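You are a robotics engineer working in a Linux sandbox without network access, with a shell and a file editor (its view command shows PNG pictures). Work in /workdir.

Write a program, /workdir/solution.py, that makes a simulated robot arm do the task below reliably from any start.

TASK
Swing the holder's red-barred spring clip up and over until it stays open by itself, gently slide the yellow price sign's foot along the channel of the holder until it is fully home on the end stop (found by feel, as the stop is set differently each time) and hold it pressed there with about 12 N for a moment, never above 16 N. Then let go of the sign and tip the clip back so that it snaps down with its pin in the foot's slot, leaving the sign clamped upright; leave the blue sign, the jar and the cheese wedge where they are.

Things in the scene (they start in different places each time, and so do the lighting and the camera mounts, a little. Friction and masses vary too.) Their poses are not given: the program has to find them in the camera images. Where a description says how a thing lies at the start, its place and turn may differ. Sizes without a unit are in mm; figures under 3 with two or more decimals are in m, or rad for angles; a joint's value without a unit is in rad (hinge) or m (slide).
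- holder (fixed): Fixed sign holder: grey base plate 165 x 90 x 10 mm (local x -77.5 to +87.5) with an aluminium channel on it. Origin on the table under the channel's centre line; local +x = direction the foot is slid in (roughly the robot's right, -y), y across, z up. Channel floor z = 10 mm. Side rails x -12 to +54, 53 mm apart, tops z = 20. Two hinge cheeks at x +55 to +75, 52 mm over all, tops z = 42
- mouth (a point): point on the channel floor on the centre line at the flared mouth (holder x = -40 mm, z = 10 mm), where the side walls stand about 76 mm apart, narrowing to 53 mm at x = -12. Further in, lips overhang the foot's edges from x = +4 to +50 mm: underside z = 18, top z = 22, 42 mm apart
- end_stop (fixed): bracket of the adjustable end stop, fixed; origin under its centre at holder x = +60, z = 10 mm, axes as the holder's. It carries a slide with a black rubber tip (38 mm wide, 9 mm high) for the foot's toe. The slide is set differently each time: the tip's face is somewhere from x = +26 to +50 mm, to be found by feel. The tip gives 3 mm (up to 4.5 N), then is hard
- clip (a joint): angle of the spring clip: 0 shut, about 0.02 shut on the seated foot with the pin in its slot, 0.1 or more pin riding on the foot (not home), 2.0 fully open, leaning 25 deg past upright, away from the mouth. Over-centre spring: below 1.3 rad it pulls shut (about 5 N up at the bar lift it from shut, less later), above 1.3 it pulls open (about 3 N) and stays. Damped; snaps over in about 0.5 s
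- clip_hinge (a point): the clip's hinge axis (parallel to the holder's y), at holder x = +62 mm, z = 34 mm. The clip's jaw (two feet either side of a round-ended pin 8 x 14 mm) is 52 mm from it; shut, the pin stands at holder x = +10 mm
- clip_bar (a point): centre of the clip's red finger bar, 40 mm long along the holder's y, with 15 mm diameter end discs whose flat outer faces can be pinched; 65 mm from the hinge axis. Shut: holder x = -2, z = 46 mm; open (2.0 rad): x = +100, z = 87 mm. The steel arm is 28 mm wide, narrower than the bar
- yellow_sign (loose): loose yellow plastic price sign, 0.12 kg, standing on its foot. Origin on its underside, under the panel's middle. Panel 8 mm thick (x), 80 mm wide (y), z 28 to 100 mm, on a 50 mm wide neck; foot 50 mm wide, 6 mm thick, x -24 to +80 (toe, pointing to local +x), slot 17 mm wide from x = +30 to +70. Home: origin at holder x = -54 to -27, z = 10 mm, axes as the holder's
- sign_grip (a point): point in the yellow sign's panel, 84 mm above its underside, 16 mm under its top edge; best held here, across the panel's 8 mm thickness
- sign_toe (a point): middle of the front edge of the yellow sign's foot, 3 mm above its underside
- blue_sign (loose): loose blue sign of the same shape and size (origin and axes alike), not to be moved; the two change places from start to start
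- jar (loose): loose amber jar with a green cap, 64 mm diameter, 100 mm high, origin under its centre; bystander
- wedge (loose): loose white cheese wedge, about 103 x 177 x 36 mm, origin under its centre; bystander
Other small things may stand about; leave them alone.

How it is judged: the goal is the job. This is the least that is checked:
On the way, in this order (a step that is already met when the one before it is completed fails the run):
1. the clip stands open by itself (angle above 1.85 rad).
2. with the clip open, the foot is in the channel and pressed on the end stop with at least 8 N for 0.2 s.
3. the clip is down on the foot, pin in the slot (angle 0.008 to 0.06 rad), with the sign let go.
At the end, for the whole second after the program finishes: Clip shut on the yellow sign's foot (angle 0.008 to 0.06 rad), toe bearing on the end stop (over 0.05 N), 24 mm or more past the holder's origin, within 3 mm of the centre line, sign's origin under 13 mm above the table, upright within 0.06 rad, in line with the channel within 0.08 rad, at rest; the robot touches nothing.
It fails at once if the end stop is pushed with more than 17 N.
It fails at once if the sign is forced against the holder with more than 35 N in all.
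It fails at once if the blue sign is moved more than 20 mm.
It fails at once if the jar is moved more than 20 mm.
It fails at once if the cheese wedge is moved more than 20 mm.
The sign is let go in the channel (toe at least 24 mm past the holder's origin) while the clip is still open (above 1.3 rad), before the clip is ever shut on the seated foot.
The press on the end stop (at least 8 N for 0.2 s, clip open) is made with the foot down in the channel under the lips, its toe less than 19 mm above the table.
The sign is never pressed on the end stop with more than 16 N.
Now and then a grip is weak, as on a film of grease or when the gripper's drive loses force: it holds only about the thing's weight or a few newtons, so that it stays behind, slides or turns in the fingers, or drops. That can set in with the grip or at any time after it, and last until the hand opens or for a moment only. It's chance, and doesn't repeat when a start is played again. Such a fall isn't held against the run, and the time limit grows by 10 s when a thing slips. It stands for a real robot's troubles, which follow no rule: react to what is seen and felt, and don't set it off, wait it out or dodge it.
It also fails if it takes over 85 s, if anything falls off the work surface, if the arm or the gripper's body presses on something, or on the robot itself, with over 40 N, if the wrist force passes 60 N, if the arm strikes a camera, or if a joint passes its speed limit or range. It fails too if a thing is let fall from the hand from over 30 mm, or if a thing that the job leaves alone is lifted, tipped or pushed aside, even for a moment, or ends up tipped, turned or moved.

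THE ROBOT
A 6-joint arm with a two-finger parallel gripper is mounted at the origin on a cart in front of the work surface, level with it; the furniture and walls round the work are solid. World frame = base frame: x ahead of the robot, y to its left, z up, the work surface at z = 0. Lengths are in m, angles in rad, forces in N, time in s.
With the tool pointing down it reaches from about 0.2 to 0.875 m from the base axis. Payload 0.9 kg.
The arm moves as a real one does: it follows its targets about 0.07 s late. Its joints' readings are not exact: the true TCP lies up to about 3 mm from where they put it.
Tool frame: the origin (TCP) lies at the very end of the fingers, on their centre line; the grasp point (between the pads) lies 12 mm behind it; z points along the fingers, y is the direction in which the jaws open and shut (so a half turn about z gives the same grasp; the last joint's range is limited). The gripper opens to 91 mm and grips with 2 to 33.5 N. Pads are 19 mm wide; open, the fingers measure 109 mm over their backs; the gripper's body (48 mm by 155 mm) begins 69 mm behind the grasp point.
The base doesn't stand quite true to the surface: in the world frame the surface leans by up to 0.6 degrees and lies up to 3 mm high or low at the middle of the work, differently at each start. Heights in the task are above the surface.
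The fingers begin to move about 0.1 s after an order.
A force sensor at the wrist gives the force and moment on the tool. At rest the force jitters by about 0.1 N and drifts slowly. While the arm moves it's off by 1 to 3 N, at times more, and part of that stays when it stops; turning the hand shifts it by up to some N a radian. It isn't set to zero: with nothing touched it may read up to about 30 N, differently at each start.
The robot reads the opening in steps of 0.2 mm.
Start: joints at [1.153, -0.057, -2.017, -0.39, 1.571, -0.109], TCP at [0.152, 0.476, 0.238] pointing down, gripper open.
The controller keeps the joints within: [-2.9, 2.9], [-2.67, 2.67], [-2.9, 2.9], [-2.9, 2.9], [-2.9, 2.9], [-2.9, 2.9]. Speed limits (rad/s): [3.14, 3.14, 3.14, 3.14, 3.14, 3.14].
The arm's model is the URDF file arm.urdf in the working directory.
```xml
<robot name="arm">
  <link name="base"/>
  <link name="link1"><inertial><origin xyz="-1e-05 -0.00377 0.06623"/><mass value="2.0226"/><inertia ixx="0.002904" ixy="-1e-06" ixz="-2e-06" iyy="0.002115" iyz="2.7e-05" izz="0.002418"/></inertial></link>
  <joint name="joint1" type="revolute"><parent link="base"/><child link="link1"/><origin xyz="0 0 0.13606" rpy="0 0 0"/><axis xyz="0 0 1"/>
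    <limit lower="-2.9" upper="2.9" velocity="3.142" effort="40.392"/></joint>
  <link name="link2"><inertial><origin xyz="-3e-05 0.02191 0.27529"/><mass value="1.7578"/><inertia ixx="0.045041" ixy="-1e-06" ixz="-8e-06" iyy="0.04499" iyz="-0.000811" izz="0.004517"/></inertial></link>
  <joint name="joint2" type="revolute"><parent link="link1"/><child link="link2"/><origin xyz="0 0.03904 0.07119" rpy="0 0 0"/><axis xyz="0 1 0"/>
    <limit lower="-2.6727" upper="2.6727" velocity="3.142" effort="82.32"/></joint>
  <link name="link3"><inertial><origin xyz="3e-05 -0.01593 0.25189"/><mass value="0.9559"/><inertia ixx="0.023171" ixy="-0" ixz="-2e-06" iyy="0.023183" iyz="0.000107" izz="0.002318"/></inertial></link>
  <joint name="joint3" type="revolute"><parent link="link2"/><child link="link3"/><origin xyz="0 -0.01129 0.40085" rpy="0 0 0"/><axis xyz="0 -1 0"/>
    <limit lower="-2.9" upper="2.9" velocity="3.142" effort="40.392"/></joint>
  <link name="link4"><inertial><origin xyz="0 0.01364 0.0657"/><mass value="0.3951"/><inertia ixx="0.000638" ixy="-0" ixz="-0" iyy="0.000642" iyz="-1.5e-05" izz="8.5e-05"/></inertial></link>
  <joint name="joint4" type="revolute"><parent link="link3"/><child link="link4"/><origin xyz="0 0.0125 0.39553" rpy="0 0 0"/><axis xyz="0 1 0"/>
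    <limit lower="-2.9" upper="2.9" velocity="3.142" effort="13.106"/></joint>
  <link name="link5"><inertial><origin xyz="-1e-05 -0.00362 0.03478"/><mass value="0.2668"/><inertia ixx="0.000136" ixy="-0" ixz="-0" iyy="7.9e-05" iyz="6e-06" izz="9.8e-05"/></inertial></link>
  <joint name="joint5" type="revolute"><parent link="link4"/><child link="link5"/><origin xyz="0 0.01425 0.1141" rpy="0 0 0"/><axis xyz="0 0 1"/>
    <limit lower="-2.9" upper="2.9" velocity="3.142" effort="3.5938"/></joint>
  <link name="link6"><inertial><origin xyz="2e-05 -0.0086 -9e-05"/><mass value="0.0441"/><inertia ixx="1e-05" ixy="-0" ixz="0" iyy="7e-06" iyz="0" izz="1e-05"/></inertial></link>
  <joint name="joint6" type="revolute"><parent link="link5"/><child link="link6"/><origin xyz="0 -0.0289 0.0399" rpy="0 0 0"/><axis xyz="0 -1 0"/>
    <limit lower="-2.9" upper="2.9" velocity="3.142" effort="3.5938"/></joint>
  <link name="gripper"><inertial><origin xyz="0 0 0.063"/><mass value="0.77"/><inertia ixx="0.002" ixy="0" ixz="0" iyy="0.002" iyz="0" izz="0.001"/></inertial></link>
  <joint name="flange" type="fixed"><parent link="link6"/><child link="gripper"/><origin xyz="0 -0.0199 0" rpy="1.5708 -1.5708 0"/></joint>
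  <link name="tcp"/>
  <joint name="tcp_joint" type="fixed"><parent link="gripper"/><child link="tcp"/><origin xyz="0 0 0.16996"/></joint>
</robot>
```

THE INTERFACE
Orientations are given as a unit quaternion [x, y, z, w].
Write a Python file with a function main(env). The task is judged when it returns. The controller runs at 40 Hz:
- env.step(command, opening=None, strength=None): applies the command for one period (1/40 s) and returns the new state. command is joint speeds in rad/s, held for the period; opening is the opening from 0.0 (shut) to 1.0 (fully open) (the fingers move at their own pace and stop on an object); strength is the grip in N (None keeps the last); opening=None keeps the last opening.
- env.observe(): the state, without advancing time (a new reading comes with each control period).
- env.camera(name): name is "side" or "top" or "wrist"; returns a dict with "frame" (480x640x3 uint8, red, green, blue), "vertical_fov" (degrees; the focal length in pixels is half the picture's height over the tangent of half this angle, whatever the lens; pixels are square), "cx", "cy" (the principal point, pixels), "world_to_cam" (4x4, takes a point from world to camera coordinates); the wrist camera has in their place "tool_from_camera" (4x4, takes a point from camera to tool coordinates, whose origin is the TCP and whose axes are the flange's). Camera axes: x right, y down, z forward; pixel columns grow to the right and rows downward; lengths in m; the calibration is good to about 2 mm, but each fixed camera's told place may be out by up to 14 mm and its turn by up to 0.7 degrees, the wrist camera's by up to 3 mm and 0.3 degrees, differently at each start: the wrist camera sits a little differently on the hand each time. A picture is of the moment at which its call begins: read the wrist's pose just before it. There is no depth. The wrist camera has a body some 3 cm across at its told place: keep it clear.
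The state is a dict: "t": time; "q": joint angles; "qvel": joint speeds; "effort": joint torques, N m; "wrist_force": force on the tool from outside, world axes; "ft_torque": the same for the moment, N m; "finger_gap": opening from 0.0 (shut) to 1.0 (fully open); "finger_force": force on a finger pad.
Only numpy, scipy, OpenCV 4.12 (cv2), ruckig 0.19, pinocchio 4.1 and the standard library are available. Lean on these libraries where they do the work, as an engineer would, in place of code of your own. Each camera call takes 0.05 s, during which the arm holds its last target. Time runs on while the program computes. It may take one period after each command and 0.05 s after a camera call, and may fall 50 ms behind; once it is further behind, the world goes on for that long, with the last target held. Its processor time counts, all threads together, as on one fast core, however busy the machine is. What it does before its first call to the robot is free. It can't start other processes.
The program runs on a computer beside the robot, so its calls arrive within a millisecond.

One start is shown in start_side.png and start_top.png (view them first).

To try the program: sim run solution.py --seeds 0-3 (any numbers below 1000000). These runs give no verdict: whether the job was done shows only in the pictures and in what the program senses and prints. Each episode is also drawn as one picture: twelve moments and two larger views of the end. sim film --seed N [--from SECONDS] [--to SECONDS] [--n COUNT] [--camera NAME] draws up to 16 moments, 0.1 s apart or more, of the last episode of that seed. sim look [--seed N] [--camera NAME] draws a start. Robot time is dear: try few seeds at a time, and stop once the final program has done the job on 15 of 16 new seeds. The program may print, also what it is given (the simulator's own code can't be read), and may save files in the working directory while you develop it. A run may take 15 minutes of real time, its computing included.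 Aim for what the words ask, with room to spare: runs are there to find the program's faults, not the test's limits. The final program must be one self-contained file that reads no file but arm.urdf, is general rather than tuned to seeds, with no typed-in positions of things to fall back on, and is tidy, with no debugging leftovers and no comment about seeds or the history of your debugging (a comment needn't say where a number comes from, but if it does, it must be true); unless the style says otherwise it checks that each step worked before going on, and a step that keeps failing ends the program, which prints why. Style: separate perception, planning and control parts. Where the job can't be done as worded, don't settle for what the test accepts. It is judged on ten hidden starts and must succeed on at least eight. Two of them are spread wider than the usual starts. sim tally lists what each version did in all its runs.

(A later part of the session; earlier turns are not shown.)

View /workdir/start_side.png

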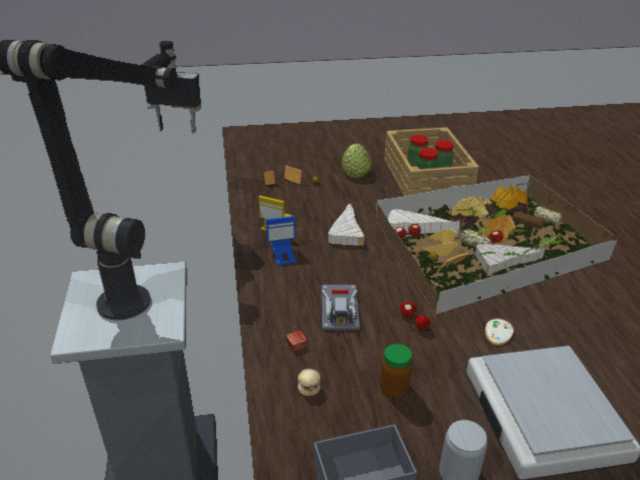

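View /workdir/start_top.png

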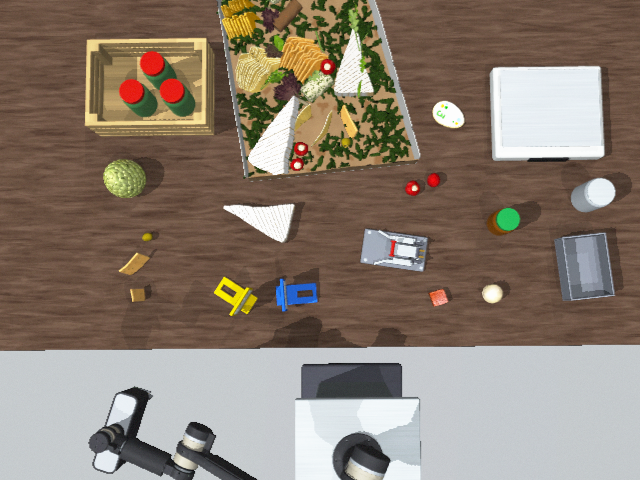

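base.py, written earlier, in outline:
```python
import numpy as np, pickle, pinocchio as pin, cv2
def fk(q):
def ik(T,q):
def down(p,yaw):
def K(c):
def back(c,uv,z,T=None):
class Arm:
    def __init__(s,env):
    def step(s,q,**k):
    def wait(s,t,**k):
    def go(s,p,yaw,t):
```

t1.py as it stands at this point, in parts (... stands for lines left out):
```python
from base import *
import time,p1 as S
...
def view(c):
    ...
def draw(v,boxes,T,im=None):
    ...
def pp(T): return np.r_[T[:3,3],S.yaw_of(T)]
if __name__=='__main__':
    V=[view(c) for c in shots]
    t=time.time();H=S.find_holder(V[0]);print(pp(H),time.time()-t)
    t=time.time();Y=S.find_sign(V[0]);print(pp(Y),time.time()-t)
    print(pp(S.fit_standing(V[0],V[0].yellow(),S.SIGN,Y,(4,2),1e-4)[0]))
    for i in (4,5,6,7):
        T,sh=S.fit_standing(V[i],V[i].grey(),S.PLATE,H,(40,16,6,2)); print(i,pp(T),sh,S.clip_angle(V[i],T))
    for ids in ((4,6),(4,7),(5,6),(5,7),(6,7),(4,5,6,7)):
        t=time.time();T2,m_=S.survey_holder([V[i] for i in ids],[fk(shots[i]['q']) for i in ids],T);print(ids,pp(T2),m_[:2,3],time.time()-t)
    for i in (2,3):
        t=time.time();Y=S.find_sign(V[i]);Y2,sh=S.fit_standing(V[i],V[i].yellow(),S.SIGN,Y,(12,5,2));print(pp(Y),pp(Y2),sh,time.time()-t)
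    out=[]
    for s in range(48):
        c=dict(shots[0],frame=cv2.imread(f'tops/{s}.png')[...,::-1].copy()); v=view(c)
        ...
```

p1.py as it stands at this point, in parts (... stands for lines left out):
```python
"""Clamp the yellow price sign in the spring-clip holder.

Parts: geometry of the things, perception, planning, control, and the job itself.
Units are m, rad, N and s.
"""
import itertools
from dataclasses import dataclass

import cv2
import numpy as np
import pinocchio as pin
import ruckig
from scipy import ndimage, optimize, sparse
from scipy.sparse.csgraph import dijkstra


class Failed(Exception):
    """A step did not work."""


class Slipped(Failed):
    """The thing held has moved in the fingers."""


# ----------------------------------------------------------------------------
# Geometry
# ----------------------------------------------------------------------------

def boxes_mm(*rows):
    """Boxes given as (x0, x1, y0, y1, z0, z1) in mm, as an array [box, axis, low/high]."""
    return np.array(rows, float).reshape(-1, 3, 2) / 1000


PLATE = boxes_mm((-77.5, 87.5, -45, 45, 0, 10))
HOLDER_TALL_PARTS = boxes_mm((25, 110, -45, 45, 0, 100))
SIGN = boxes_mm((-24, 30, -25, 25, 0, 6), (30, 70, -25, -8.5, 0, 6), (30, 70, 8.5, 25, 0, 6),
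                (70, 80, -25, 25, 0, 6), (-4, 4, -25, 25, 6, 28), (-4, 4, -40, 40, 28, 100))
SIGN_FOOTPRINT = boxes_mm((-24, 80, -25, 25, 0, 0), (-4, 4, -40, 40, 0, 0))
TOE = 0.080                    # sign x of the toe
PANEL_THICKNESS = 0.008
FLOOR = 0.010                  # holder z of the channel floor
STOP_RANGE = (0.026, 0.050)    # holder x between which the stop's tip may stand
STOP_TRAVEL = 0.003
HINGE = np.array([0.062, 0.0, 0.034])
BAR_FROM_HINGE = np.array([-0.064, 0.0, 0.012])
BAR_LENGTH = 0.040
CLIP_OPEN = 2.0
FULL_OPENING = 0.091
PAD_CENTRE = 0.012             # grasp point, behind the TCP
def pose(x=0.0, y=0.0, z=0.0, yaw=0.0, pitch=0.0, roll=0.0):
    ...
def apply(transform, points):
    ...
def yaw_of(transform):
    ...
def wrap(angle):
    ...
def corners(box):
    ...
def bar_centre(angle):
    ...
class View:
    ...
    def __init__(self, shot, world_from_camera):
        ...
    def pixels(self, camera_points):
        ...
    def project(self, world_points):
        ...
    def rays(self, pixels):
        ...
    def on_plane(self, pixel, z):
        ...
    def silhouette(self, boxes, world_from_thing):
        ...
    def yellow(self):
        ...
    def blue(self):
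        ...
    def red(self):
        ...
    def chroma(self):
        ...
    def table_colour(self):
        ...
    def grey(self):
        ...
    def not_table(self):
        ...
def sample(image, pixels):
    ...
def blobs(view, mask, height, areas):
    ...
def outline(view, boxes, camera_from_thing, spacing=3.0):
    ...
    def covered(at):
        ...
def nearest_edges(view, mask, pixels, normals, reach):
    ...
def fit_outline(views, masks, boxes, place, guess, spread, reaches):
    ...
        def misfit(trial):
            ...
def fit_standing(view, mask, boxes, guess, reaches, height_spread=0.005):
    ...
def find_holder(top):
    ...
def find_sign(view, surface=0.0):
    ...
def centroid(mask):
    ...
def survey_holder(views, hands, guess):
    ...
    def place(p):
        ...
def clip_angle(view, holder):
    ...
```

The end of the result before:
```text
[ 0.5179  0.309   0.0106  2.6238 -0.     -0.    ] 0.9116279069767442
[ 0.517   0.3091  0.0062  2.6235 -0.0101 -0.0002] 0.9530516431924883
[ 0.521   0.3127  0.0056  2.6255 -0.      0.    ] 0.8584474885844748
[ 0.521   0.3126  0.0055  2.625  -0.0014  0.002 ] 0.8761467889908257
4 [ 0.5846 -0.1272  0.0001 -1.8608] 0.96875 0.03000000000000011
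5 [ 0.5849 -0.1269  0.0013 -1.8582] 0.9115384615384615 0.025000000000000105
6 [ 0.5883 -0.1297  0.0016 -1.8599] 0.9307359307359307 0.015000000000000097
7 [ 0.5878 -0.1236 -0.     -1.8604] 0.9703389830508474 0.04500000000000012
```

```bash
cd /workdir; cat >> p1.py <<'E'


def fit_sign(view, guess, reaches, spread):
    """Pose of the sign near the guess (any frame's worth of tilt), and the share that fits."""
    camera_from_guess = np.linalg.inv(view.pose) @ guess
    found, share = fit_outline([view], [view.yellow()], SIGN, lambda p: [camera_from_guess @ pose(*p)],
                               np.zeros(6), spread, reaches)
    return guess @ pose(*found), share


class HeldSign:
    """The sign's outline in the wrist picture, which stays put as long as the grip holds."""

    def __init__(self, view, sign):
        _, self.pixels, self.normals = outline(view, SIGN, np.linalg.inv(view.pose) @ sign)
        distance, found = nearest_edges(view, view.yellow(), self.pixels, self.normals, 3)
        self.pixels = (self.pixels + distance[:, None] * self.normals)[found]
        self.normals = self.normals[found]

    def has_moved(self, view):
        distance, found = nearest_edges(view, view.yellow(), self.pixels, self.normals, 4)
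        return np.mean(found & (np.abs(distance) < 1.5)) < 0.6


class ObstacleMap:
    """Distance to the nearest thing, or to the surface's edge, seen from the top camera.

    The top camera is poorly placed in the world, so its picture is pinned to the holder and
    the sign as the wrist camera found them. Neither of those two counts as an obstacle, but
    for the holder's tall parts.
    """
    CELL = 0.0025
    LOW, HIGH = np.array([0.1, -0.7]), np.array([0.9, 0.8])

    def __init__(self, top, top_holder, top_sign, holder, sign):
        own = top.silhouette(SIGN, top_sign) | top.silhouette(PLATE, top_holder)
        taken = top.not_table() & (1 - cv2.dilate(own, np.ones((7, 7), np.uint8))) | top.blue()
        taken = cv2.morphologyEx(taken, cv2.MORPH_OPEN, np.ones((2, 2), np.uint8))
        taken |= top.silhouette(HOLDER_TALL_PARTS * [[1], [1], [0]], top_holder)

        a, b, seen_a, seen_b = (complex(*p[:2, 3]) for p in (holder, sign, top_holder, top_sign))
        xs, ys = np.meshgrid(*(np.arange(lo, hi, self.CELL) for lo, hi in zip(self.LOW, self.HIGH)),
                             indexing="ij")
        cells = xs + 1j * ys
        along = np.clip(((cells - a) / (b - a)).real, 0, 1)
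        cells += (1 - along) * (seen_a - a) + along * (seen_b - b)
        blocked = np.zeros(xs.shape, np.uint8)
        for height in (0.0, 0.03):
            blocked |= sample(taken, top.project(np.dstack([cells.real, cells.imag, xs * 0 + height])))
        blocked[[0, -1]] = blocked[:, [0, -1]] = 1
        self.distance = cv2.distanceTransform(1 - blocked, cv2.DIST_L2, 5) * self.CELL

    def at(self, points):
        cells = np.rint((points - self.LOW) / self.CELL).astype(int)
        return self.distance.take(np.ravel_multi_index(np.moveaxis(cells, -1, 0), self.distance.shape, "clip"))
E
cat > p2.py <<'E'


# ----------------------------------------------------------------------------
# Planning
# ----------------------------------------------------------------------------
# The hand's frame is at the TCP with z up and x along the jaws' travel; the camera is on its
# +y side. A hand target is (x, y, z, yaw, pitch). A place of the sign is (x, y, yaw).

HAND_IN_TOOL = np.array([[0, 1, 0, 0], [1, 0, 0, 0], [0, 0, -1, 0], [0, 0, 0, 1]], float)
SHOULDER_OFFSET = 0.0545       # sideways offset of the wrist from the base axis, as in the URDF
WRIST_LIMIT = 2.78
GRIP_HEIGHT = 0.060            # sign z of the TCP: the pads then span the advised grip point
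LOW_CARRY = 0.012              # foot above the surface, so that a slipping sign lands on its foot
HOLDER_CARRY = 0.029           # clears the rails and lips
HIGH_CARRY = 0.125             # clears the other sign
CARRY_MARGIN = 0.010


def wrist_angle(x, y, yaw):
    """Angle of the last joint with the hand pointing down."""
    return np.arctan2(y, x) - np.arcsin(SHOULDER_OFFSET / np.hypot(x, y)) - yaw - np.pi / 2


def hand_target(frame):
    """Target for the hand at this frame, its yaw on the turn the last joint can reach."""
    x, y, z = frame[:3, 3]
    wrist = wrist_angle(x, y, yaw_of(frame))
    return np.array([x, y, z, yaw_of(frame) + wrist - wrap(wrist), 0.0])


def grip_turn(sign):
    """0 if the sign can be gripped the way round it must be put in, else half a turn."""
    wrist = wrap(wrist_angle(*sign[:2, 3], yaw_of(sign)))
    return 0.0 if abs(wrist) < WRIST_LIMIT else np.pi


def pinch_target(holder, angle, above=0.0):
    """Hand target with the pads on the bar's end discs, the camera away from the mouth."""
    x, y, z = bar_centre(angle)
    return hand_target(holder @ pose(x, y, z - PAD_CENTRE + above, -np.pi / 2))


class CarryPlanner:
    """Routes for the hanging sign: just above the surface and round things wherever possible."""
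    STEP = np.array([0.01, 0.01, np.radians(10)])
    TURN_RADIUS = 0.07

    def __init__(self, obstacles, holder):
        self.obstacles, self.holder = obstacles, holder
        rim = []
        for box in SIGN_FOOTPRINT:
            a, b, d, c = corners(box[:2])
            for start, end in ((a, b), (b, c), (c, d), (d, a)):
                rim.extend(np.linspace(start, end, int(np.linalg.norm(end - start) / 0.012) + 1, False))
        self.rim = np.array(rim) @ [1, 1j]

    def rim_at(self, places):
        points = (places[..., 0] + 1j * places[..., 1])[..., None] + np.exp(1j * places[..., 2:]) * self.rim
        return np.stack([points.real, points.imag], -1)

    def clearance(self, places):
        return self.obstacles.at(self.rim_at(places)).min(-1)

    def plate_distance(self, places):
        local = (self.rim_at(places) - self.holder[:2, 3]) @ self.holder[:2, :2]
        return np.linalg.norm(local - np.clip(local, *PLATE[0, :2].T), axis=-1).min(-1)

    def gate(self):
        """Where to lower the foot into the mouth: as far out as the neighbours allow."""
        places = np.array([hand_target(self.holder @ pose(toe - TOE))[[0, 1, 3]]
                           for toe in np.arange(-0.030, -0.002, 0.003)])
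        room = np.minimum(self.clearance(places), 0.015)
        if room.max() < 0.003:
            raise Failed("there is no room for the sign before the holder's mouth")
        return places[room.argmax()]

    def route(self, sign, turn):
        """Rows of (x, y, z, yaw) for the sign's origin.

        They lead to above the gate, or, for a sign gripped with a turn, to above the nearest
        free spot where it can be gripped the right way round.
        """
        start = hand_target(sign @ pose(yaw=turn))[[0, 1, 3]] - [0, 0, turn]
        goal = start if turn else self.gate()
        slack = np.array([0.2, 0.15, 1.2])
        first = np.floor((np.minimum(start, goal) - slack - start) / self.STEP).astype(int)
        last = np.ceil((np.maximum(start, goal) + slack - start) / self.STEP).astype(int)
        nodes = start + np.moveaxis(np.indices(last - first + 1), 0, -1) * self.STEP + first * self.STEP
        room = self.clearance(nodes)
        wrist = wrist_angle(nodes[..., 0], nodes[..., 1], nodes[..., 2])
        offsets = np.linalg.norm((nodes - goal) * [1, 1, self.TURN_RADIUS], axis=-1)
        if turn:
            goals = (np.abs(wrap(wrist)) < WRIST_LIMIT - 0.2) & (room > 0.015) & (offsets < 0.15)
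            goals[goals] = self.plate_distance(nodes[goals]) > 0.03
            if not goals.any():
                raise Failed("there is no room to turn the sign round")
        else:
            goals = offsets == offsets.min()

        margin = min(CARRY_MARGIN, 0.8 * room[tuple(-first)], 0.8 * room[goals].max())
        free = (room >= max(margin, 0.002)) & (np.abs(wrist - turn) < WRIST_LIMIT + 0.02)
        places = self.search(nodes, free, 1 + (0.025 / (room + 1e-3)) ** 2, tuple(-first), goals)
        if places is not None:
            places = self.smooth(places if turn else np.vstack([places, goal]))
        if places is None or self.clearance(places).min() < 0.8 * margin:
            end = nodes[goals][offsets[goals].argmin()] if turn else goal
            places, lift = np.linspace(start, end, 40), HIGH_CARRY
        else:
            lift = np.interp(self.plate_distance(places), [0.015, 0.06], [HOLDER_CARRY, LOW_CARRY])
            lift = ndimage.gaussian_filter1d(ndimage.maximum_filter1d(lift, 5), 2, mode="nearest")
        surface = np.linspace(sign[2, 3], sign[2, 3] if turn else self.holder[2, 3], len(places))
        return np.column_stack([places[:, :2], surface + lift, places[:, 2]])

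    def search(self, nodes, free, cost, start, goals):
        """Cheapest chain of free lattice nodes from the start to any goal, or None."""
        index = np.arange(free.size).reshape(free.shape)
        tails, heads, weights = [], [], []
        for move in ((1, 0, 0), (0, 1, 0), (1, 1, 0), (1, -1, 0), (0, 0, 1),
                     (1, 0, 1), (1, 0, -1), (0, 1, 1), (0, 1, -1)):
            tail = tuple(slice(max(-m, 0), n - max(m, 0)) for m, n in zip(move, free.shape))
            head = tuple(slice(max(m, 0), n - max(-m, 0)) for m, n in zip(move, free.shape))
            both = free[tail] & free[head]
            length = np.linalg.norm(move * self.STEP * [1, 1, self.TURN_RADIUS])
            tails.append(index[tail][both])
            heads.append(index[head][both])
            weights.append(length * (cost[tail] + cost[head])[both] / 2)
        graph = sparse.csr_matrix((np.concatenate(weights), (np.concatenate(tails), np.concatenate(heads))),
                                  shape=(free.size, free.size))
        totals, previous = dijkstra(graph, directed=False, indices=index[start], return_predecessors=True,
                                    limit=2.5)
        chain = [index[goals][totals[index[goals]].argmin()]]
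        if np.isinf(totals[chain[0]]):
            return None
        while previous[chain[-1]] >= 0:
            chain.append(previous[chain[-1]])
        return nodes.reshape(-1, 3)[chain[::-1]]

    @staticmethod
    def smooth(places):
        knots = np.linspace(0, len(places) - 1, 2 * len(places))
        dense = np.column_stack([np.interp(knots, np.arange(len(places)), column) for column in places.T])
        padded = np.pad(dense, ((12, 12), (0, 0)), "reflect", reflect_type="odd")
        return ndimage.gaussian_filter1d(padded, 3, axis=0)[12:-12]
E
cat > t4.py <<'E'
from base import *
import time,types,sys
S=types.ModuleType('S'); sys.modules['S']=S; exec(open('p1.py').read()+open('p2.py').read(),S.__dict__)
shots,L=pickle.load(open('d/p1.pkl','rb'))
out=[]
for s in range(48):
    c=dict(shots[0],frame=cv2.imread(f'tops/{s}.png')[...,::-1].copy()); v=S.View(c,np.linalg.inv(c['world_to_cam']))
    im=c['frame'][...,::-1].copy()
    H=S.find_holder(v);Y=S.find_sign(v);Y,sh=S.fit_standing(v,v.yellow(),S.SIGN,Y,(4,2),1e-4)
    t=time.process_time();P=S.CarryPlanner(S.ObstacleMap(v,H,Y,H,Y),H); turn=S.grip_turn(Y)
    try:
        r=P.route(Y,turn); pl=r[:,[0,1,3]]
        print(s,'turn',round(turn,1),'t %.2f'%(time.process_time()-t),'z',r[:,2].max().round(3),'len %.2f'%np.linalg.norm(np.diff(r[:,:2],axis=0),axis=1).sum(),'clear',P.clearance(pl)[[0,-1]],P.clearance(pl).min().round(4),'toe',(S.apply(np.linalg.inv(H),r[-1,:3])[0]+.08).round(3))
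        for p in list(r[::7])+[r[-1]]:
            for b in S.SIGN_FOOTPRINT:
                cv2.polylines(im,[cv2.convexHull(v.project(S.apply(S.pose(p[0],p[1],0,p[3]),S.corners(b))).astype(np.int32))],True,(0,255,0) if p[2]<.1 else (0,0,255))
    except S.Failed as e: print(s,e)
    out.append(im[140:360,100:480])
cv2.imwrite('m.png',np.vstack([np.hstack(out[k:k+5]) for k in range(0,45,5)]))
E
python3 t4.py
```

View /workdir/m.png

```text
0 turn 0.0 t 2.03 z 0.029 len 0.52 clear [0.0455 0.0505] 0.0455 toe -0.03
1 turn 0.0 t 2.93 z 0.029 len 0.35 clear [0.0215 0.0494] 0.0215 toe -0.03
2 turn 0.0 t 2.62 z 0.029 len 0.62 clear [0.027  0.0474] 0.025 toe -0.03
3 turn 0.0 t 0.30 z 0.029 len 0.62 clear [0.0345 0.045 ] 0.01 toe -0.03
4 turn 0.0 t 0.20 z 0.029 len 0.26 clear [0.0125 0.0525] 0.0125 toe -0.03
5 turn 0.0 t 0.36 z 0.029 len 0.47 clear [0.0419 0.0105] 0.0105 toe -0.006
6 turn 0.0 t 0.19 z 0.029 len 0.20 clear [0.0749 0.05  ] 0.05 toe -0.03
7 turn 3.1 t 0.12 z 0.012 len 0.02 clear [0.0625 0.0505] 0.0505 toe -0.211
8 turn 0.0 t 1.53 z 0.029 len 0.29 clear [0.0505 0.0455] 0.0455 toe -0.03
9 turn 0.0 t 3.39 z 0.029 len 0.25 clear [0.0535 0.0485] 0.0485 toe -0.03
10 turn 0.0 t 7.95 z 0.029 len 0.64 clear [0.034  0.0495] 0.034 toe -0.03
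11 turn 3.1 t 0.08 z 0.012 len 0.01 clear [0.0345 0.038 ] 0.0345 toe -0.268
12 turn 0.0 t 0.42 z 0.029 len 0.59 clear [0.0285 0.05  ] 0.0285 toe -0.03
13 turn 0.0 t 0.16 z 0.029 len 0.08 clear [0.1229 0.05  ] 0.05 toe -0.03
14 turn 0.0 t 0.29 z 0.029 len 0.55 clear [0.036 0.016] 0.015 toe -0.006
15 turn 0.0 t 2.56 z 0.029 len 0.36 clear [0.0555 0.0484] 0.0475 toe -0.03
16 turn 0.0 t 1.57 z 0.029 len 0.43 clear [0.039 0.016] 0.016 toe -0.018
17 turn 0.0 t 5.72 z 0.029 len 0.49 clear [0.045  0.0514] 0.0375 toe -0.03
18 turn 0.0 t 0.51 z 0.029 len 0.43 clear [0.0125 0.0509] 0.0125 toe -0.03
19 turn 0.0 t 0.18 z 0.029 len 0.10 clear [0.0385 0.0529] 0.0385 toe -0.03
20 turn 0.0 t 3.26 z 0.029 len 0.35 clear [0.038 0.049] 0.038 toe -0.03
21 turn 0.0 t 0.23 z 0.029 len 0.59 clear [0.0395 0.0519] 0.03 toe -0.03
22 turn 3.1 t 0.08 z 0.012 len 0.00 clear [0.0539 0.0505] 0.0505 toe -0.268
23 turn 0.0 t 0.20 z 0.029 len 0.31 clear [0.04   0.0514] 0.04 toe -0.03
24 turn 0.0 t 0.20 z 0.029 len 0.23 clear [0.0489 0.0525] 0.0489 toe -0.03
25 turn 0.0 t 4.09 z 0.029 len 0.63 clear [0.095  0.0475] 0.045 toe -0.03
26 turn 3.1 t 0.26 z 0.012 len 0.00 clear [0.0395 0.0454] 0.0395 toe -0.308
27 turn 0.0 t 0.22 z 0.029 len 0.10 clear [0.04   0.0525] 0.0375 toe -0.03
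28 turn 0.0 t 0.30 z 0.029 len 0.46 clear [0.027  0.0534] 0.027 toe -0.03
29 turn 0.0 t 6.50 z 0.029 len 0.67 clear [0.0824 0.0475] 0.0375 toe -0.03
30 turn 0.0 t 0.40 z 0.029 len 0.48 clear [0.1059 0.05  ] 0.035 toe -0.03
31 turn 0.0 t 0.22 z 0.029 len 0.21 clear [0.022  0.0155] 0.0155 toe -0.009
32 turn 3.1 t 0.10 z 0.012 len 0.00 clear [0.07   0.1014] 0.07 toe -0.137
33 turn 0.0 t 0.27 z 0.029 len 0.31 clear [0.028 0.05 ] 0.028 toe -0.03
34 turn 0.0 t 0.25 z 0.029 len 0.44 clear [0.04   0.0525] 0.04 toe -0.03
35 turn 0.0 t 0.86 z 0.029 len 0.43 clear [0.031  0.0484] 0.019 toe -0.03
36 turn 0.0 t 1.84 z 0.029 len 0.39 clear [0.031  0.0475] 0.031 toe -0.03
37 turn 0.0 t 0.99 z 0.125 len 0.49 clear [0.054  0.0495] 0.0 toe -0.03
38 turn 3.1 t 0.12 z 0.012 len 0.00 clear [0.08  0.075] 0.075 toe -0.222
39 turn 0.0 t 0.25 z 0.029 len 0.30 clear [0.0514 0.01  ] 0.01 toe -0.003
40 turn 0.0 t 0.19 z 0.029 len 0.18 clear [0.0405 0.0484] 0.0405 toe -0.03
41 turn 0.0 t 0.23 z 0.029 len 0.24 clear [0.04  0.016] 0.016 toe -0.03
42 turn 0.0 t 4.05 z 0.029 len 0.34 clear [0.0245 0.05  ] 0.0245 toe -0.03
43 turn 0.0 t 1.58 z 0.029 len 0.41 clear [0.016 0.047] 0.016 toe -0.03
44 turn 0.0 t 6.77 z 0.029 len 0.19 clear [0.0824 0.0489] 0.0489 toe -0.03
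45 turn 0.0 t 2.45 z 0.029 len 0.12 clear [0.032  0.0509] 0.032 toe -0.03
46 turn 0.0 t 4.15 z 0.029 len 0.62 clear [0.0275 0.0495] 0.0275 toe -0.03
47 turn 0.0 t 0.30 z 0.029 len 0.35 clear [0.055 0.05 ] 0.05 toe -0.03
```

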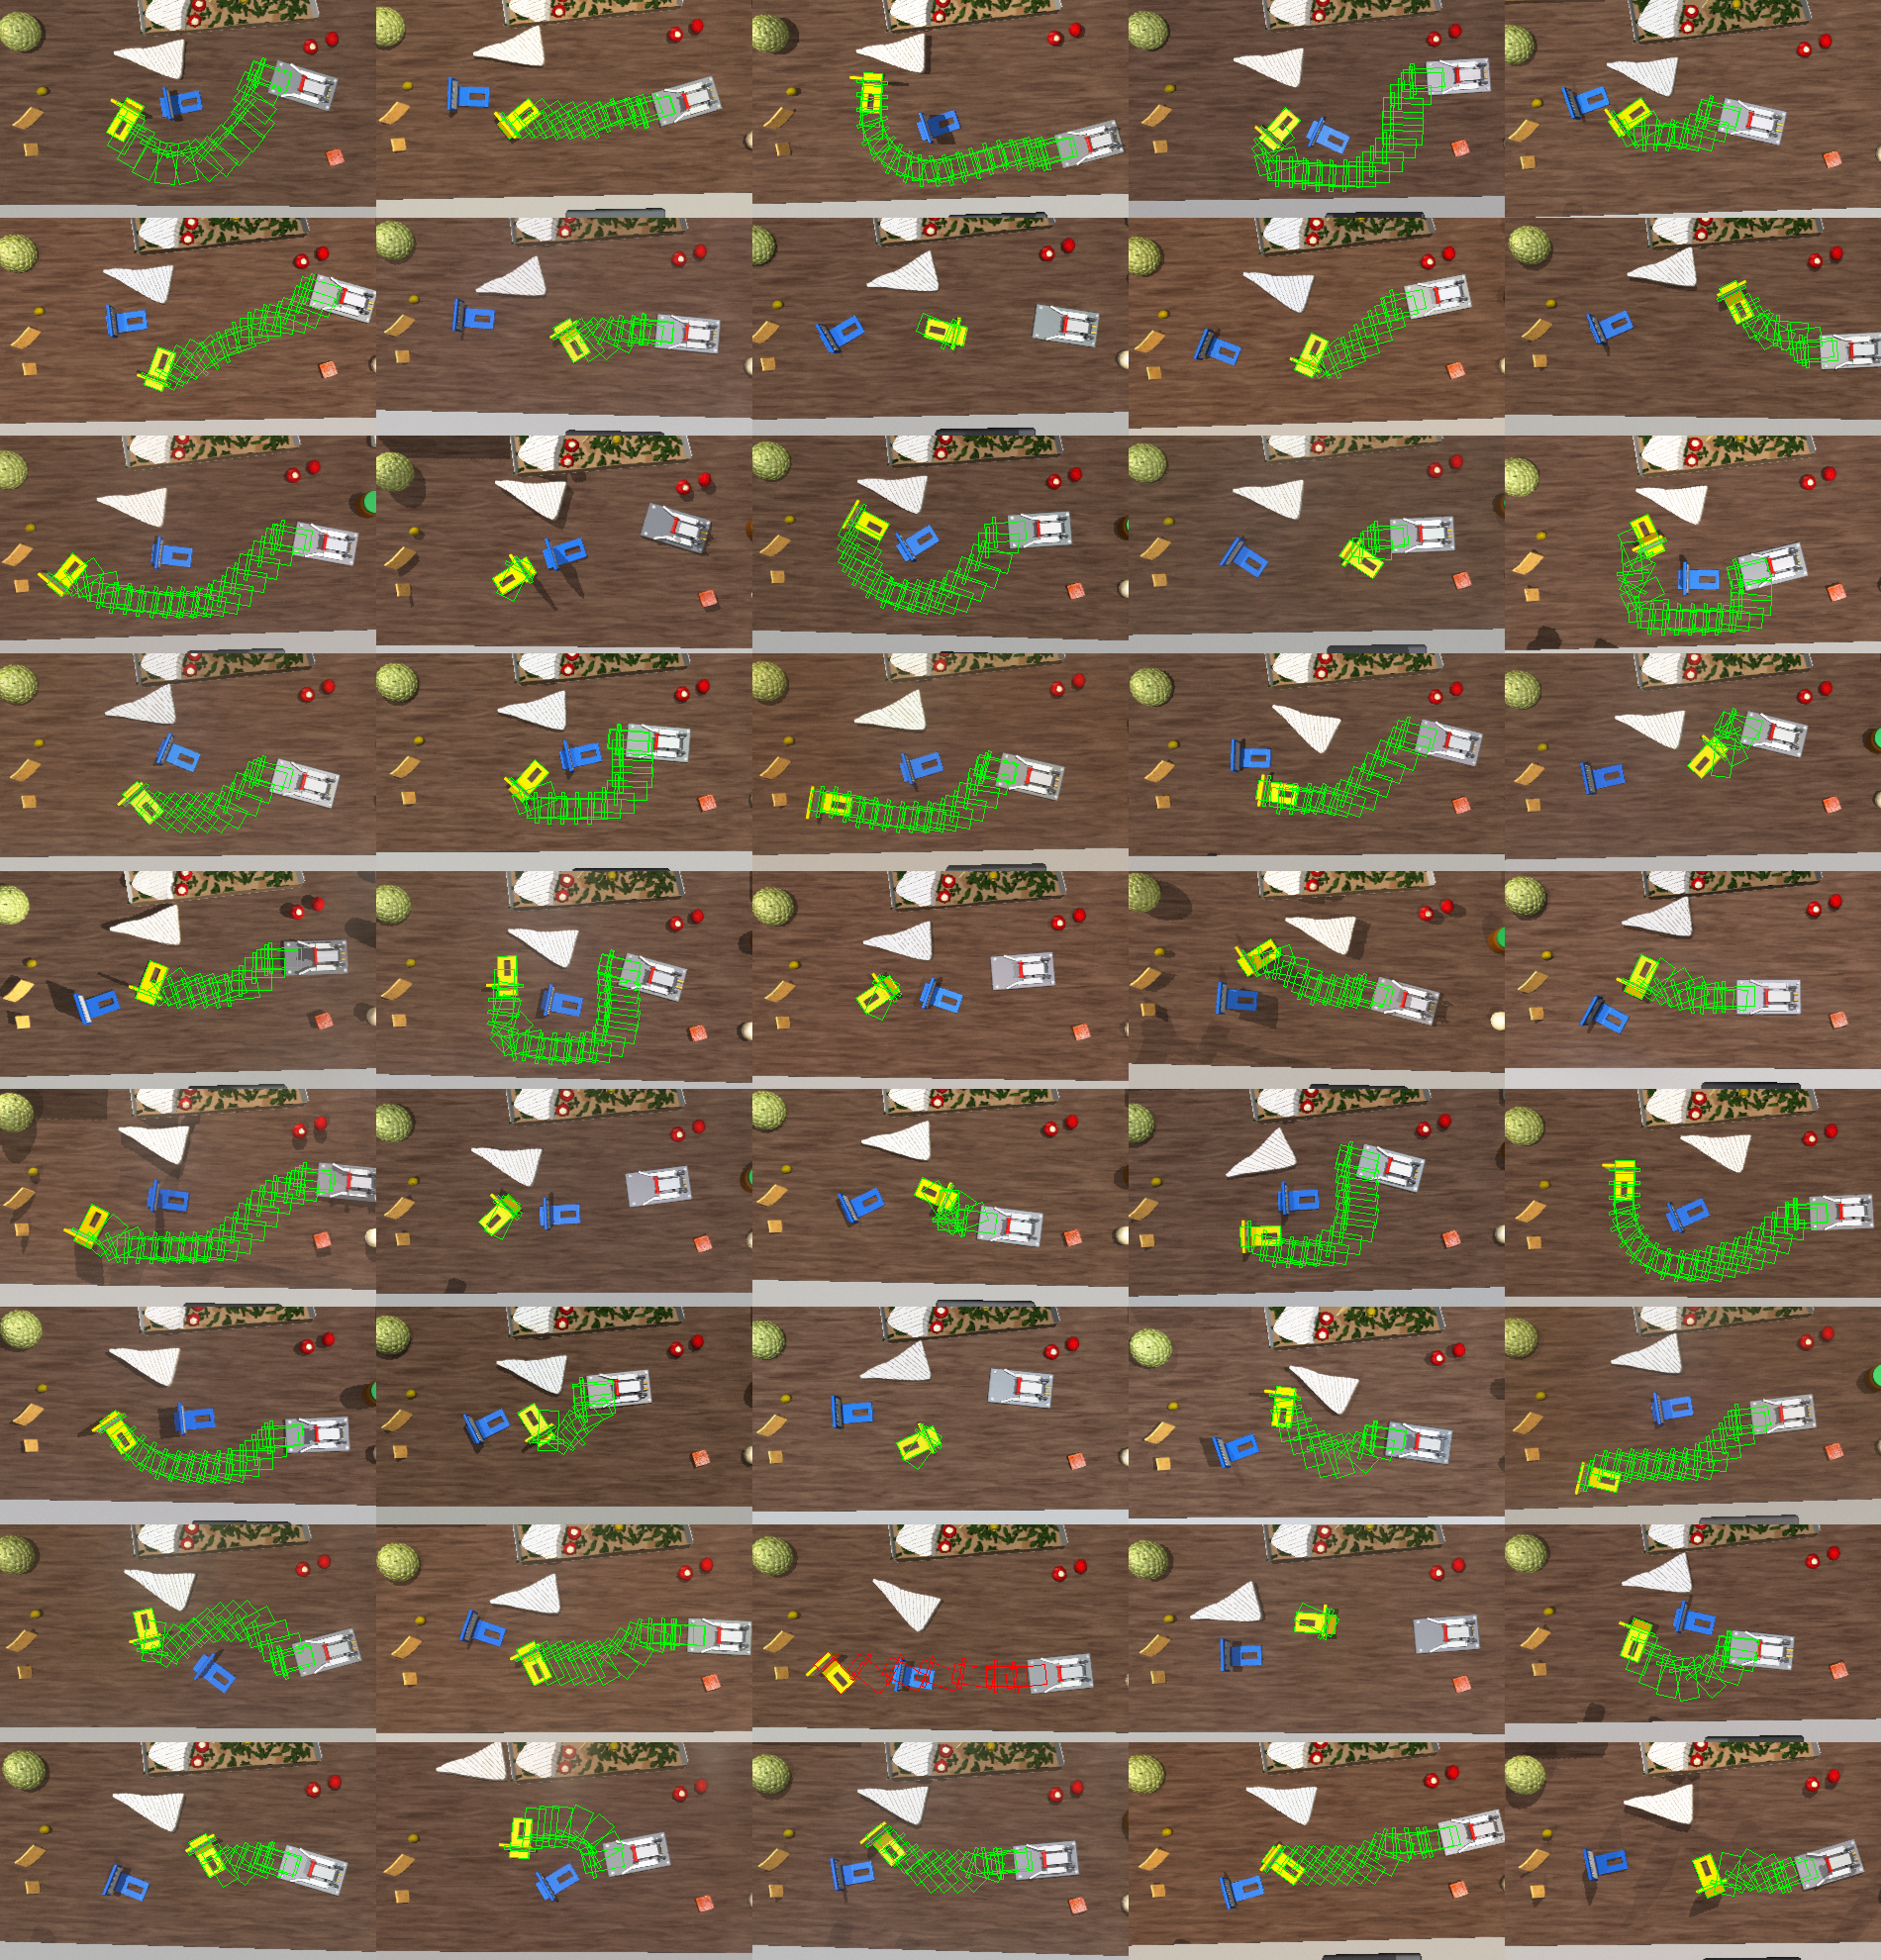

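```bash
cd /workdir; python3 - <<'E'
s=open('p2.py').read()
s=s.replace("STEP = np.array([0.01, 0.01, np.radians(10)])","STEP = np.array([0.0125, 0.0125, np.radians(15)])")
s=s.replace("room = self.clearance(nodes)\n","room = np.array([self.clearance(row) for row in nodes])\n")
s=s.replace("index = np.arange(free.size).reshape(free.shape)","index = np.arange(free.size, dtype=np.int32).reshape(free.shape)")
s=s.replace('''        room = np.minimum(self.clearance(places), 0.015)
        if room.max() < 0.003:
            raise Failed("there is no room for the sign before the holder's mouth")
        return places[room.argmax()]
''','''        room = np.minimum(self.clearance(places), 0.015)
        return places[room.argmax() if room.max() > 0.005 else -1]
''')
s=s.replace("slack = np.array([0.2, 0.15, 1.2])","slack = np.array([0.22, 0.12, 1.0])")
s=s.replace("goals[goals] = self.plate_distance(nodes[goals]) > 0.03","goals &= np.array([self.plate_distance(row) for row in nodes]) > 0.03")
s=s.replace("padded, 3, axis=0","padded, 2.2, axis=0")
open('p2.py','w').write(s)
E
python3 t4.py | awk '{print $1,$3,$5,$7,$9,$11,$12,$13,$14}' | column -c 200
cat > p3.py <<'E'


# ----------------------------------------------------------------------------
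# Control
# ----------------------------------------------------------------------------

PERIOD = 1 / 40
JOINT_SPEED = 2.2
JOINT_LIMITS = np.array([2.9, 2.67, 2.9, 2.9, 2.9, 2.9])


class Arm:
    """Cartesian motion of the hand, the gripper, and the robot's sensors."""

    def __init__(self, env):
        self.model = pin.buildModelFromUrdf("arm.urdf")
        self.data = self.model.createData()
        self.tcp = self.model.getFrameId("tcp")
        self.env = env
        self.camera_shift = np.eye(4)
        self.state = env.step(np.zeros(6))
        self.joints = np.array(self.state["q"])
        self.forces = deque(maxlen=8)
        self.wait(0.3)
        self.joints = np.array(self.state["q"])
        self.target = hand_target(self.hand())
        self.tare()

    def forward(self, joints):
        pin.framesForwardKinematics(self.model, self.data, np.asarray(joints, float))
        return self.data.oMf[self.tcp].homogeneous @ HAND_IN_TOOL

    def inverse(self, target, joints):
        goal = pose(*target)
        for _ in range(30):
            now = self.forward(joints)
            error = np.r_[goal[:3, 3] - now[:3, 3], pin.log3(goal[:3, :3] @ now[:3, :3].T)]
            if np.abs(error).max() < 1e-6 and (np.abs(joints) < JOINT_LIMITS - 0.02).all():
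                return joints
            jacobian = pin.computeFrameJacobian(self.model, self.data, joints, self.tcp, pin.LOCAL_WORLD_ALIGNED)
            joints = joints + np.linalg.solve(jacobian, error)
        raise Failed(f"the hand cannot reach {np.round(target, 3)}")

    def hand(self):
        return self.forward(self.env.observe()["q"])

    def gap(self):
        return self.state["finger_gap"] * FULL_OPENING

    def tare(self):
        self.zero = np.mean(self.forces, 0)

    def force(self, readings=2):
        """Force on the hand since the last tare, world axes, averaged over the last readings."""
        return np.mean(list(self.forces)[-readings:], 0) - self.zero

    def top_view(self):
        shot = self.env.camera("top")
        return View(shot, np.linalg.inv(shot["world_to_cam"]))

    def wrist_view(self):
        hand = self.hand()
        shot = self.env.camera("wrist")
        return View(shot, hand @ self.camera_shift @ HAND_IN_TOOL @ shot["tool_from_camera"])

    def step(self, joints, **gripper):
        self.state = self.env.step((joints - self.joints) / PERIOD, **gripper)
        self.joints = joints
        self.forces.append(np.array(self.state["wrist_force"]))

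    def wait(self, seconds):
        for _ in range(round(seconds / PERIOD)):
            self.step(self.joints)

    def servo(self, velocity):
        """One period at this world velocity of the hand."""
        self.target = self.target + np.r_[velocity, 0, 0] * PERIOD
        self.step(self.inverse(self.target, self.joints))

    def follow(self, targets, speed, limit=12.0, alarm=None):
        """Run through closely spaced targets. Brakes and returns False if alarm() goes off."""
        targets = np.vstack([self.target, targets])
        joints = [self.joints]
        for target in targets[1:]:
            joints.append(self.inverse(target, joints[-1]))
        steps = np.diff(targets, axis=0)
        cruise = np.maximum(np.linalg.norm(steps[:, :4] * [1, 1, 1, 0.08], axis=1) / speed,
                            np.abs(np.diff(joints, axis=0)).max(1) / JOINT_SPEED)
        marks = np.r_[0, np.cumsum(cruise + 1e-9)]
        path = interpolate.make_interp_spline(marks, np.hstack([joints, targets]), k=1)

        timer, wish, now = ruckig.Ruckig(1, PERIOD), ruckig.InputParameter(1), ruckig.OutputParameter(1)
        wish.target_position = [marks[-1]]
        wish.max_velocity, wish.max_acceleration, wish.max_jerk = [1.0], [3.5], [25.0]
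        start_force, undisturbed, result = self.force(), True, ruckig.Result.Working
        while result == ruckig.Result.Working:
            result = timer.update(wish, now)
            now.pass_to_input(wish)
            point = path(np.clip(now.new_position[0], 0, marks[-1]))
            self.target = point[6:]
            self.step(point[:6])
            if np.linalg.norm(self.force() - start_force) > limit:
                raise Failed("the hand met something on its way")
            if undisturbed and alarm and alarm():
                undisturbed = False
                wish.control_interface = ruckig.ControlInterface.Velocity
                wish.max_acceleration, wish.max_jerk = [8.0], [80.0]
        return undisturbed

    def move(self, target, speed=0.35, **options):
        """Straight move of the hand."""
        count = 2 + int(np.abs((target - self.target) / [0.01, 0.01, 0.01, 0.05, 0.05]).max())
        return self.follow(np.linspace(self.target, target, count)[1:], speed, **options)

    def move_to_height(self, z, speed=0.25, **options):
        return self.move(np.r_[self.target[:2], z, self.target[3:]], speed, **options)

    def touch_down(self, lowest, speed, force=1.5):
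        """Lower the hand until it is held up with this force. False if it gets to lowest instead."""
        while self.force()[2] < force:
            if self.target[2] <= lowest:
                return False
            self.servo([0, 0, -speed])
        return True

    def set_gap(self, gap, strength=None):
        self.step(self.joints, opening=gap / FULL_OPENING, strength=strength)

    def wait_for_fingers(self):
        self.wait(0.15)
        for _ in range(20):
            before = self.gap()
            self.wait(0.075)
            if abs(self.gap() - before) < 1e-4:
                break

    def open_to(self, gap):
        self.set_gap(gap)
        self.wait_for_fingers()

    def ease_fingers(self, gap, speed):
        """Move the fingers slowly to this gap."""
        for value in np.linspace(self.gap(), gap, 2 + int(abs(gap - self.gap()) / speed / PERIOD)):
            self.set_gap(value)

    def grip(self, width, strength):
        """Close on a thing of this width, gently at first. True if it is between the pads."""
        self.ease_fingers(width - 0.002, 0.04)
        self.set_gap(0.0, strength)
        self.wait_for_fingers()
        return abs(self.gap() - width) < 0.003


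# ----------------------------------------------------------------------------
# The job
# ----------------------------------------------------------------------------

TRAVEL_HEIGHT = 0.145          # TCP above the surface, clear of the signs and the jar
SIGN_GAP, BAR_GAP = 0.030, 0.060
SIGN_STRENGTH, BAR_STRENGTH = 33.5, 20.0
PRESS_FORCE = 12.0
REST_FORCE = 1.3               # left on the stop at letting go, so that the toe stays against it
CLIP_RELEASE = 0.95            # well inside the range where the spring pulls the clip shut
TRIES = 4


def yielding(force, dead_band, gain=0.0015, top_speed=0.005):
    """Speed at which to give way to a force."""
    return np.clip(gain * (force - np.clip(force, -dead_band, dead_band)), -top_speed, top_speed)


def retry(what, action, recover=None):
    for attempt in range(1, TRIES + 1):
        try:
            return action()
        except Failed as trouble:
            print(f"{what}, try {attempt}: {trouble}")
            if recover and attempt < TRIES:
                recover()
    raise GaveUp(f"{what} failed {TRIES} times")


class Job:
    def __init__(self, arm):
        self.arm = arm
        self.top = arm.top_view()
        self.top_holder = find_holder(self.top)
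        self.top_sign = fit_standing(self.top, self.top.yellow(), SIGN, find_sign(self.top), (4, 2), 1e-4)[0]
        self.holder = self.top_holder
        self.sign = self.top_sign          # where the sign was last standing
        self.planner = None
        self.shut_reading = 0.0            # what the camera makes of the empty, shut clip
        self.in_hand = np.eye(4)
        self.held = None
        self.last_look = 0.0

    def run(self):
        self.survey()
        retry("opening the clip", self.open_clip)
        self.bring_sign_to_mouth()
        retry("pressing the sign home", self.seat_sign, self.regrip_in_channel)
        retry("shutting the clip", self.shut_clip)
        self.inspect()

    # Looking

    def travel(self, target):
        """Up, if need be, and across to a target at travel height."""
        if self.arm.target[2] < target[2] - 0.02:
            self.arm.move_to_height(target[2])
        self.arm.move(target, 0.45)

    def still_view(self):
        self.arm.wait(0.25)
        return self.arm.wrist_view()

    def side_look(self):
        """Target from which the camera sees the holder at a slant from its side."""
        return hand_target(self.holder @ pose(0, 0.05, TRAVEL_HEIGHT))

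    def survey(self):
        """Locate the holder, and the camera on the hand, from two views a quarter turn apart."""
        self.arm.set_gap(BAR_GAP)
        self.travel(self.side_look())
        views, hands = [self.still_view()], [self.arm.hand()]
        self.holder = fit_standing(views[0], views[0].grey(), PLATE, self.holder, (45, 20, 6, 2))[0]
        self.shut_reading = clip_angle(views[0], self.holder)
        self.arm.move(pinch_target(self.holder, 0.0, 0.075))
        views.append(self.still_view())
        hands.append(self.arm.hand())
        self.holder, self.arm.camera_shift = survey_holder(views, hands, self.holder)
        self.clip = 0.0

    # The clip

    def swing_clip(self, end):
        """Pinch the bar, take it along its arc, let go, and see where the clip comes to rest."""
        arm = self.arm
        arm.set_gap(BAR_GAP)
        arm.move(np.r_[pinch_target(self.holder, self.clip)[:2], arm.target[2],
                       pinch_target(self.holder, self.clip)[3:]])
        arm.move(pinch_target(self.holder, self.clip), 0.15)
        if arm.grip(BAR_LENGTH, BAR_STRENGTH):
            arc = [pinch_target(self.holder, angle) for angle in np.linspace(self.clip, end, 40)[1:]]
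            arm.follow(arc, 0.07, limit=25.0, alarm=lambda: abs(arm.gap() - BAR_LENGTH) > 0.004)
        arm.open_to(BAR_GAP)
        arm.move_to_height(self.holder[2, 3] + TRAVEL_HEIGHT)
        self.clip = np.clip(clip_angle(self.still_view(), self.holder), 0, CLIP_OPEN)

    def open_clip(self):
        self.swing_clip(CLIP_OPEN - 0.12)
        if self.clip < CLIP_OPEN - 0.15:
            raise Failed(f"the clip stands at {self.clip:.2f} rad")

    def shut_clip(self):
        self.clip = CLIP_OPEN
        self.swing_clip(CLIP_RELEASE)
        if self.clip > 0.5:
            raise Failed(f"the clip stands at {self.clip:.2f} rad")

    # Fetching the sign

    def look_at_sign(self):
        self.arm.set_gap(SIGN_GAP)
        self.travel(hand_target(self.sign @ pose(z=TRAVEL_HEIGHT - 0.005, yaw=grip_turn(self.sign))))
        view = self.still_view()
        sign, share = fit_sign(view, find_sign(view, self.holder[2, 3]), (12, 5, 2),
                               [0.02, 0.02, 0.003, 0.2, 0.005, 0.005])
        if share < 0.5:
            raise Failed("the yellow sign is not standing on its foot")
        self.sign = pose(*sign[:3, 3], yaw_of(sign))

    def grip_sign(self, sign):
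        """Close on the panel, and note how the sign sits in the hand."""
        if not self.arm.grip(PANEL_THICKNESS, SIGN_STRENGTH):
            raise Slipped("the panel is not between the pads")
        self.in_hand = np.linalg.inv(self.arm.hand()) @ sign
        view = self.arm.wrist_view()
        self.held = HeldSign(view, self.measure_sign(view))

    def measure_sign(self, view):
        hand = self.arm.hand()
        sign, share = fit_sign(view, hand @ self.in_hand, (10, 4, 2), [0.003, 0.005, 0.003, 0.02, 0.01, 0.02])
        if share < 0.45:
            raise Slipped("the sign is not where it should be in the hand")
        self.in_hand = np.linalg.inv(hand) @ sign
        return sign

    def sign_slipping(self):
        """Feels the grip at every call, and looks at the sign a few times a second."""
        if abs(self.arm.gap() - PANEL_THICKNESS) > 0.003:
            return True
        if self.arm.state["t"] - self.last_look < 0.3:
            return False
        self.last_look = self.arm.state["t"]
        return self.held.has_moved(self.arm.wrist_view())

    def carry(self, route, turn=0.0):
        targets = np.column_stack([route + [0, 0, GRIP_HEIGHT, turn], np.zeros(len(route))])
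        if not (self.arm.move(targets[0], 0.1, alarm=self.sign_slipping)
                and self.arm.follow(targets[1:], 0.16, alarm=self.sign_slipping)):
            raise Slipped("the sign moved in the fingers")

    def bring_sign_to_mouth(self):
        for _ in range(TRIES + 1):
            self.look_at_sign()
            if self.planner is None:
                obstacles = ObstacleMap(self.top, self.top_holder, self.top_sign, self.holder, self.sign)
                self.planner = CarryPlanner(obstacles, self.holder)
            turn = grip_turn(self.sign)
            route = self.planner.route(self.sign, turn)
            grasp = hand_target(self.sign @ pose(z=GRIP_HEIGHT, yaw=turn))
            self.arm.move(np.r_[grasp[:2], self.arm.target[2] - 0.02, grasp[3:]])
            self.arm.move(grasp, 0.12, limit=8.0)
            try:
                self.grip_sign(self.sign)
                self.carry(route, turn)
                if not turn:
                    return self.lower_into_mouth()
            except Failed as trouble:
                print(f"fetching the sign: {trouble}")
            self.put_down(turn)
        raise GaveUp("the sign could not be brought to the holder")

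    def put_down(self, turn):
        arm = self.arm
        arm.wait(0.2)
        arm.tare()
        arm.touch_down(self.sign[2, 3] + GRIP_HEIGHT - 0.004, 0.02, 2.5)
        arm.ease_fingers(0.014, 0.02)
        arm.open_to(SIGN_GAP)
        self.sign = pose(*arm.target[:2], self.sign[2, 3], arm.target[3] - turn)

    def lower_into_mouth(self):
        """Line the foot up with the channel, both seen in one picture, and find the floor by touch."""
        arm = self.arm
        arm.move_to_height(min(arm.target[2], self.holder[2, 3] + HOLDER_CARRY + GRIP_HEIGHT), 0.1)
        view = self.still_view()
        if self.held.has_moved(view):
            raise Slipped("the sign moved in the fingers")
        holder, share = fit_standing(view, view.grey(), PLATE, self.holder, (6, 3, 2), 0.001)
        if share > 0.4:
            self.holder = holder
        local = np.linalg.inv(self.holder) @ self.measure_sign(view)
        lined_up = self.holder @ pose(local[0, 3], 0, FLOOR + 0.006) @ pose(*-self.in_hand[:3, 3], -yaw_of(self.in_hand))
        goal = arm.target + hand_target(lined_up) - hand_target(arm.hand())
        arm.move(np.r_[goal[:2], arm.target[2], goal[3:]], 0.05)
        arm.move(goal, 0.05, limit=8.0)
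        self.find_floor(0.012)

    def find_floor(self, depth):
        """Touch the channel floor, then rise until the foot just clears it."""
        arm = self.arm
        arm.wait(0.25)
        arm.tare()
        if not arm.touch_down(arm.target[2] - depth, 0.006):
            raise Slipped("the foot does not bear on the channel floor")
        for _ in range(40):
            arm.servo([0, 0, 0.003])
            if arm.force()[2] < 0.6:
                break

    # Seating the sign

    def toe(self):
        """Holder x of the held sign's toe."""
        return apply(np.linalg.inv(self.holder) @ self.arm.hand() @ self.in_hand, [TOE, 0, 0.003])[0]

    def channel_force(self, readings=2):
        return self.holder[:3, :3].T @ self.arm.force(readings)

    def glide(self, speed):
        """One period along the channel, giving way to its walls and floor. Returns the resistance."""
        force = self.channel_force()
        self.arm.servo(self.holder[:3, :3] @ [speed, yielding(force[1], 1.5), yielding(force[2], 1.5)])
        if abs(self.arm.gap() - PANEL_THICKNESS) > 0.003:
            raise Slipped("the fingers are being forced open")
        return -self.channel_force()[0]

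    def slide_to_stop(self):
        while self.toe() < STOP_RANGE[0] - 0.007:
            if self.glide(0.02) > 5.0:
                raise Failed("the foot catches in the channel")
        self.arm.wait(0.3)
        self.arm.zero += self.holder[:3, 0] * self.channel_force(6)[0]
        while self.glide(0.008) < 2.5:
            if self.toe() > STOP_RANGE[1] + STOP_TRAVEL + 0.004:
                raise Slipped("the end stop cannot be felt")

    def push_with(self, force, tolerance, hold):
        """Bring the force on the stop to this value and keep it there for a while."""
        start, held = self.toe(), 0.0
        for _ in range(round(5.0 / PERIOD)):
            error = force + self.channel_force()[0]
            self.glide(np.clip(0.0008 * error, -0.005, 0.004))
            held = held + PERIOD if abs(error) < tolerance else 0.0
            if held >= hold:
                return
            if self.toe() - start > 0.009:
                break
        raise Slipped(f"the sign does not take {force:.0f} N")

    def seat_sign(self):
        self.slide_to_stop()
        self.push_with(PRESS_FORCE, 1.0, 0.6)
        self.push_with(REST_FORCE, 0.35, 0.2)
        self.let_go()

    def let_go(self):
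        arm = self.arm
        before = self.measure_sign(arm.wrist_view())
        arm.ease_fingers(0.012, 0.004)
        arm.open_to(SIGN_GAP)
        after, share = fit_sign(arm.wrist_view(), before, (8, 3, 2), [0.005, 0.003, 0.002, 0.02, 0.02, 0.02])
        self.sign = after
        print("release", (np.linalg.inv(self.holder) @ before @ [TOE, 0, 0, 1]), (np.linalg.inv(self.holder) @ after @ [TOE, 0, 0, 1]), share)
        arm.move_to_height(self.holder[2, 3] + TRAVEL_HEIGHT)

    def regrip_in_channel(self):
        raise GaveUp("regrip")

    def inspect(self):
        self.travel(self.side_look())
        view = self.still_view()
        holder = fit_standing(view, view.grey(), PLATE, self.holder, (6, 3, 2))[0]
        sign, share = fit_sign(view, self.sign, (8, 3, 2), [0.005, 0.003, 0.002, 0.02, 0.02, 0.02])
        print("final", clip_angle(view, holder) - self.shut_reading, np.linalg.inv(holder) @ sign @ [TOE, 0, 0, 1], share)


def main(env):
    try:
        Job(Arm(env)).run()
    except (Failed, GaveUp) as reason:
        print(f"stopped: {reason}")
E
python3 - <<'E'
s=open('/workdir/p1.py').read()
s=s.replace("from dataclasses import dataclass","from collections import deque").replace("import ndimage,","import interpolate, ndimage,")
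s=s.replace('''class Slipped(Failed):
    """The thing held has moved in the fingers."""
''','''class Slipped(Failed):
    """The thing held has moved in the fingers."""


class GaveUp(Exception):
    """A step keeps failing, or cannot be tried again."""
''')
open('/workdir/p1.py','w').write(s)
E
cat > devtail.py <<'E'


_main = main
def main(env):
    import pickle, time, sys, traceback, os
    class P:
        log=[]; shots=[]
        def who(s):
            f=sys._getframe(2); n=[]
            while f:
                if type(f.f_locals.get('self')).__name__=='Job': n.append(f.f_code.co_name)
                f=f.f_back
            return '/'.join(n[::-1][1:])
        def step(s,c,**k):
            st=env.step(c,**k); s.log.append(dict(st,cmd=np.array(c),k=k,who=s.who())); return st
        def observe(s): return env.observe()
        def camera(s,n):
            st=env.observe(); c=env.camera(n); s.shots.append(dict({k:v for k,v in c.items() if k!='frame'},frame=np.array(c['frame']),q=st['q'],t=st['t'],who=s.who())); return c
    p=P(); np.set_printoptions(precision=4,suppress=True,linewidth=160)
    jobs=[]; init=Job.__init__
    def hook(self,arm): jobs.append(self); init(self,arm)
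    Job.__init__=hook
    try: _main(p)
    except Exception: print(traceback.format_exc())
    print('program end',env.observe()['t'])
    j=jobs[0]
    n=len([f for f in os.listdir('d') if f.startswith('r')])
    pickle.dump((p.shots,p.log,j.holder,j.in_hand,j.arm.camera_shift),open(f'd/r{n}.pkl','wb')); print('log',n)
E
cat > mk.sh <<'E'
cat p1.py p2.py p3.py > solution.py; cat solution.py devtail.py > dev.py
E
sh mk.sh; sim run dev.py --seeds 0
```

```text
seed 0: ran (12.52 s, 0.34 s of it while the program computed)
  peaks (forces smoothed over 0.04 s; joint_speed as a share of its limit): {'wrist_N': 13.47, 'joint_speed': 0.7}
  printed:
    opening the clip, try 1: the hand met something on its way
    opening the clip, try 2: the hand met something on its way
    opening the clip, try 3: the hand met something on its way
    opening the clip, try 4: the hand met something on its way
    stopped: opening the clip failed 4 times
    program end 11.2167
    log 0
seed 0 drawn, picture: /workdir/pics/film_3_0.png
1 run
bash: column: command not found
```

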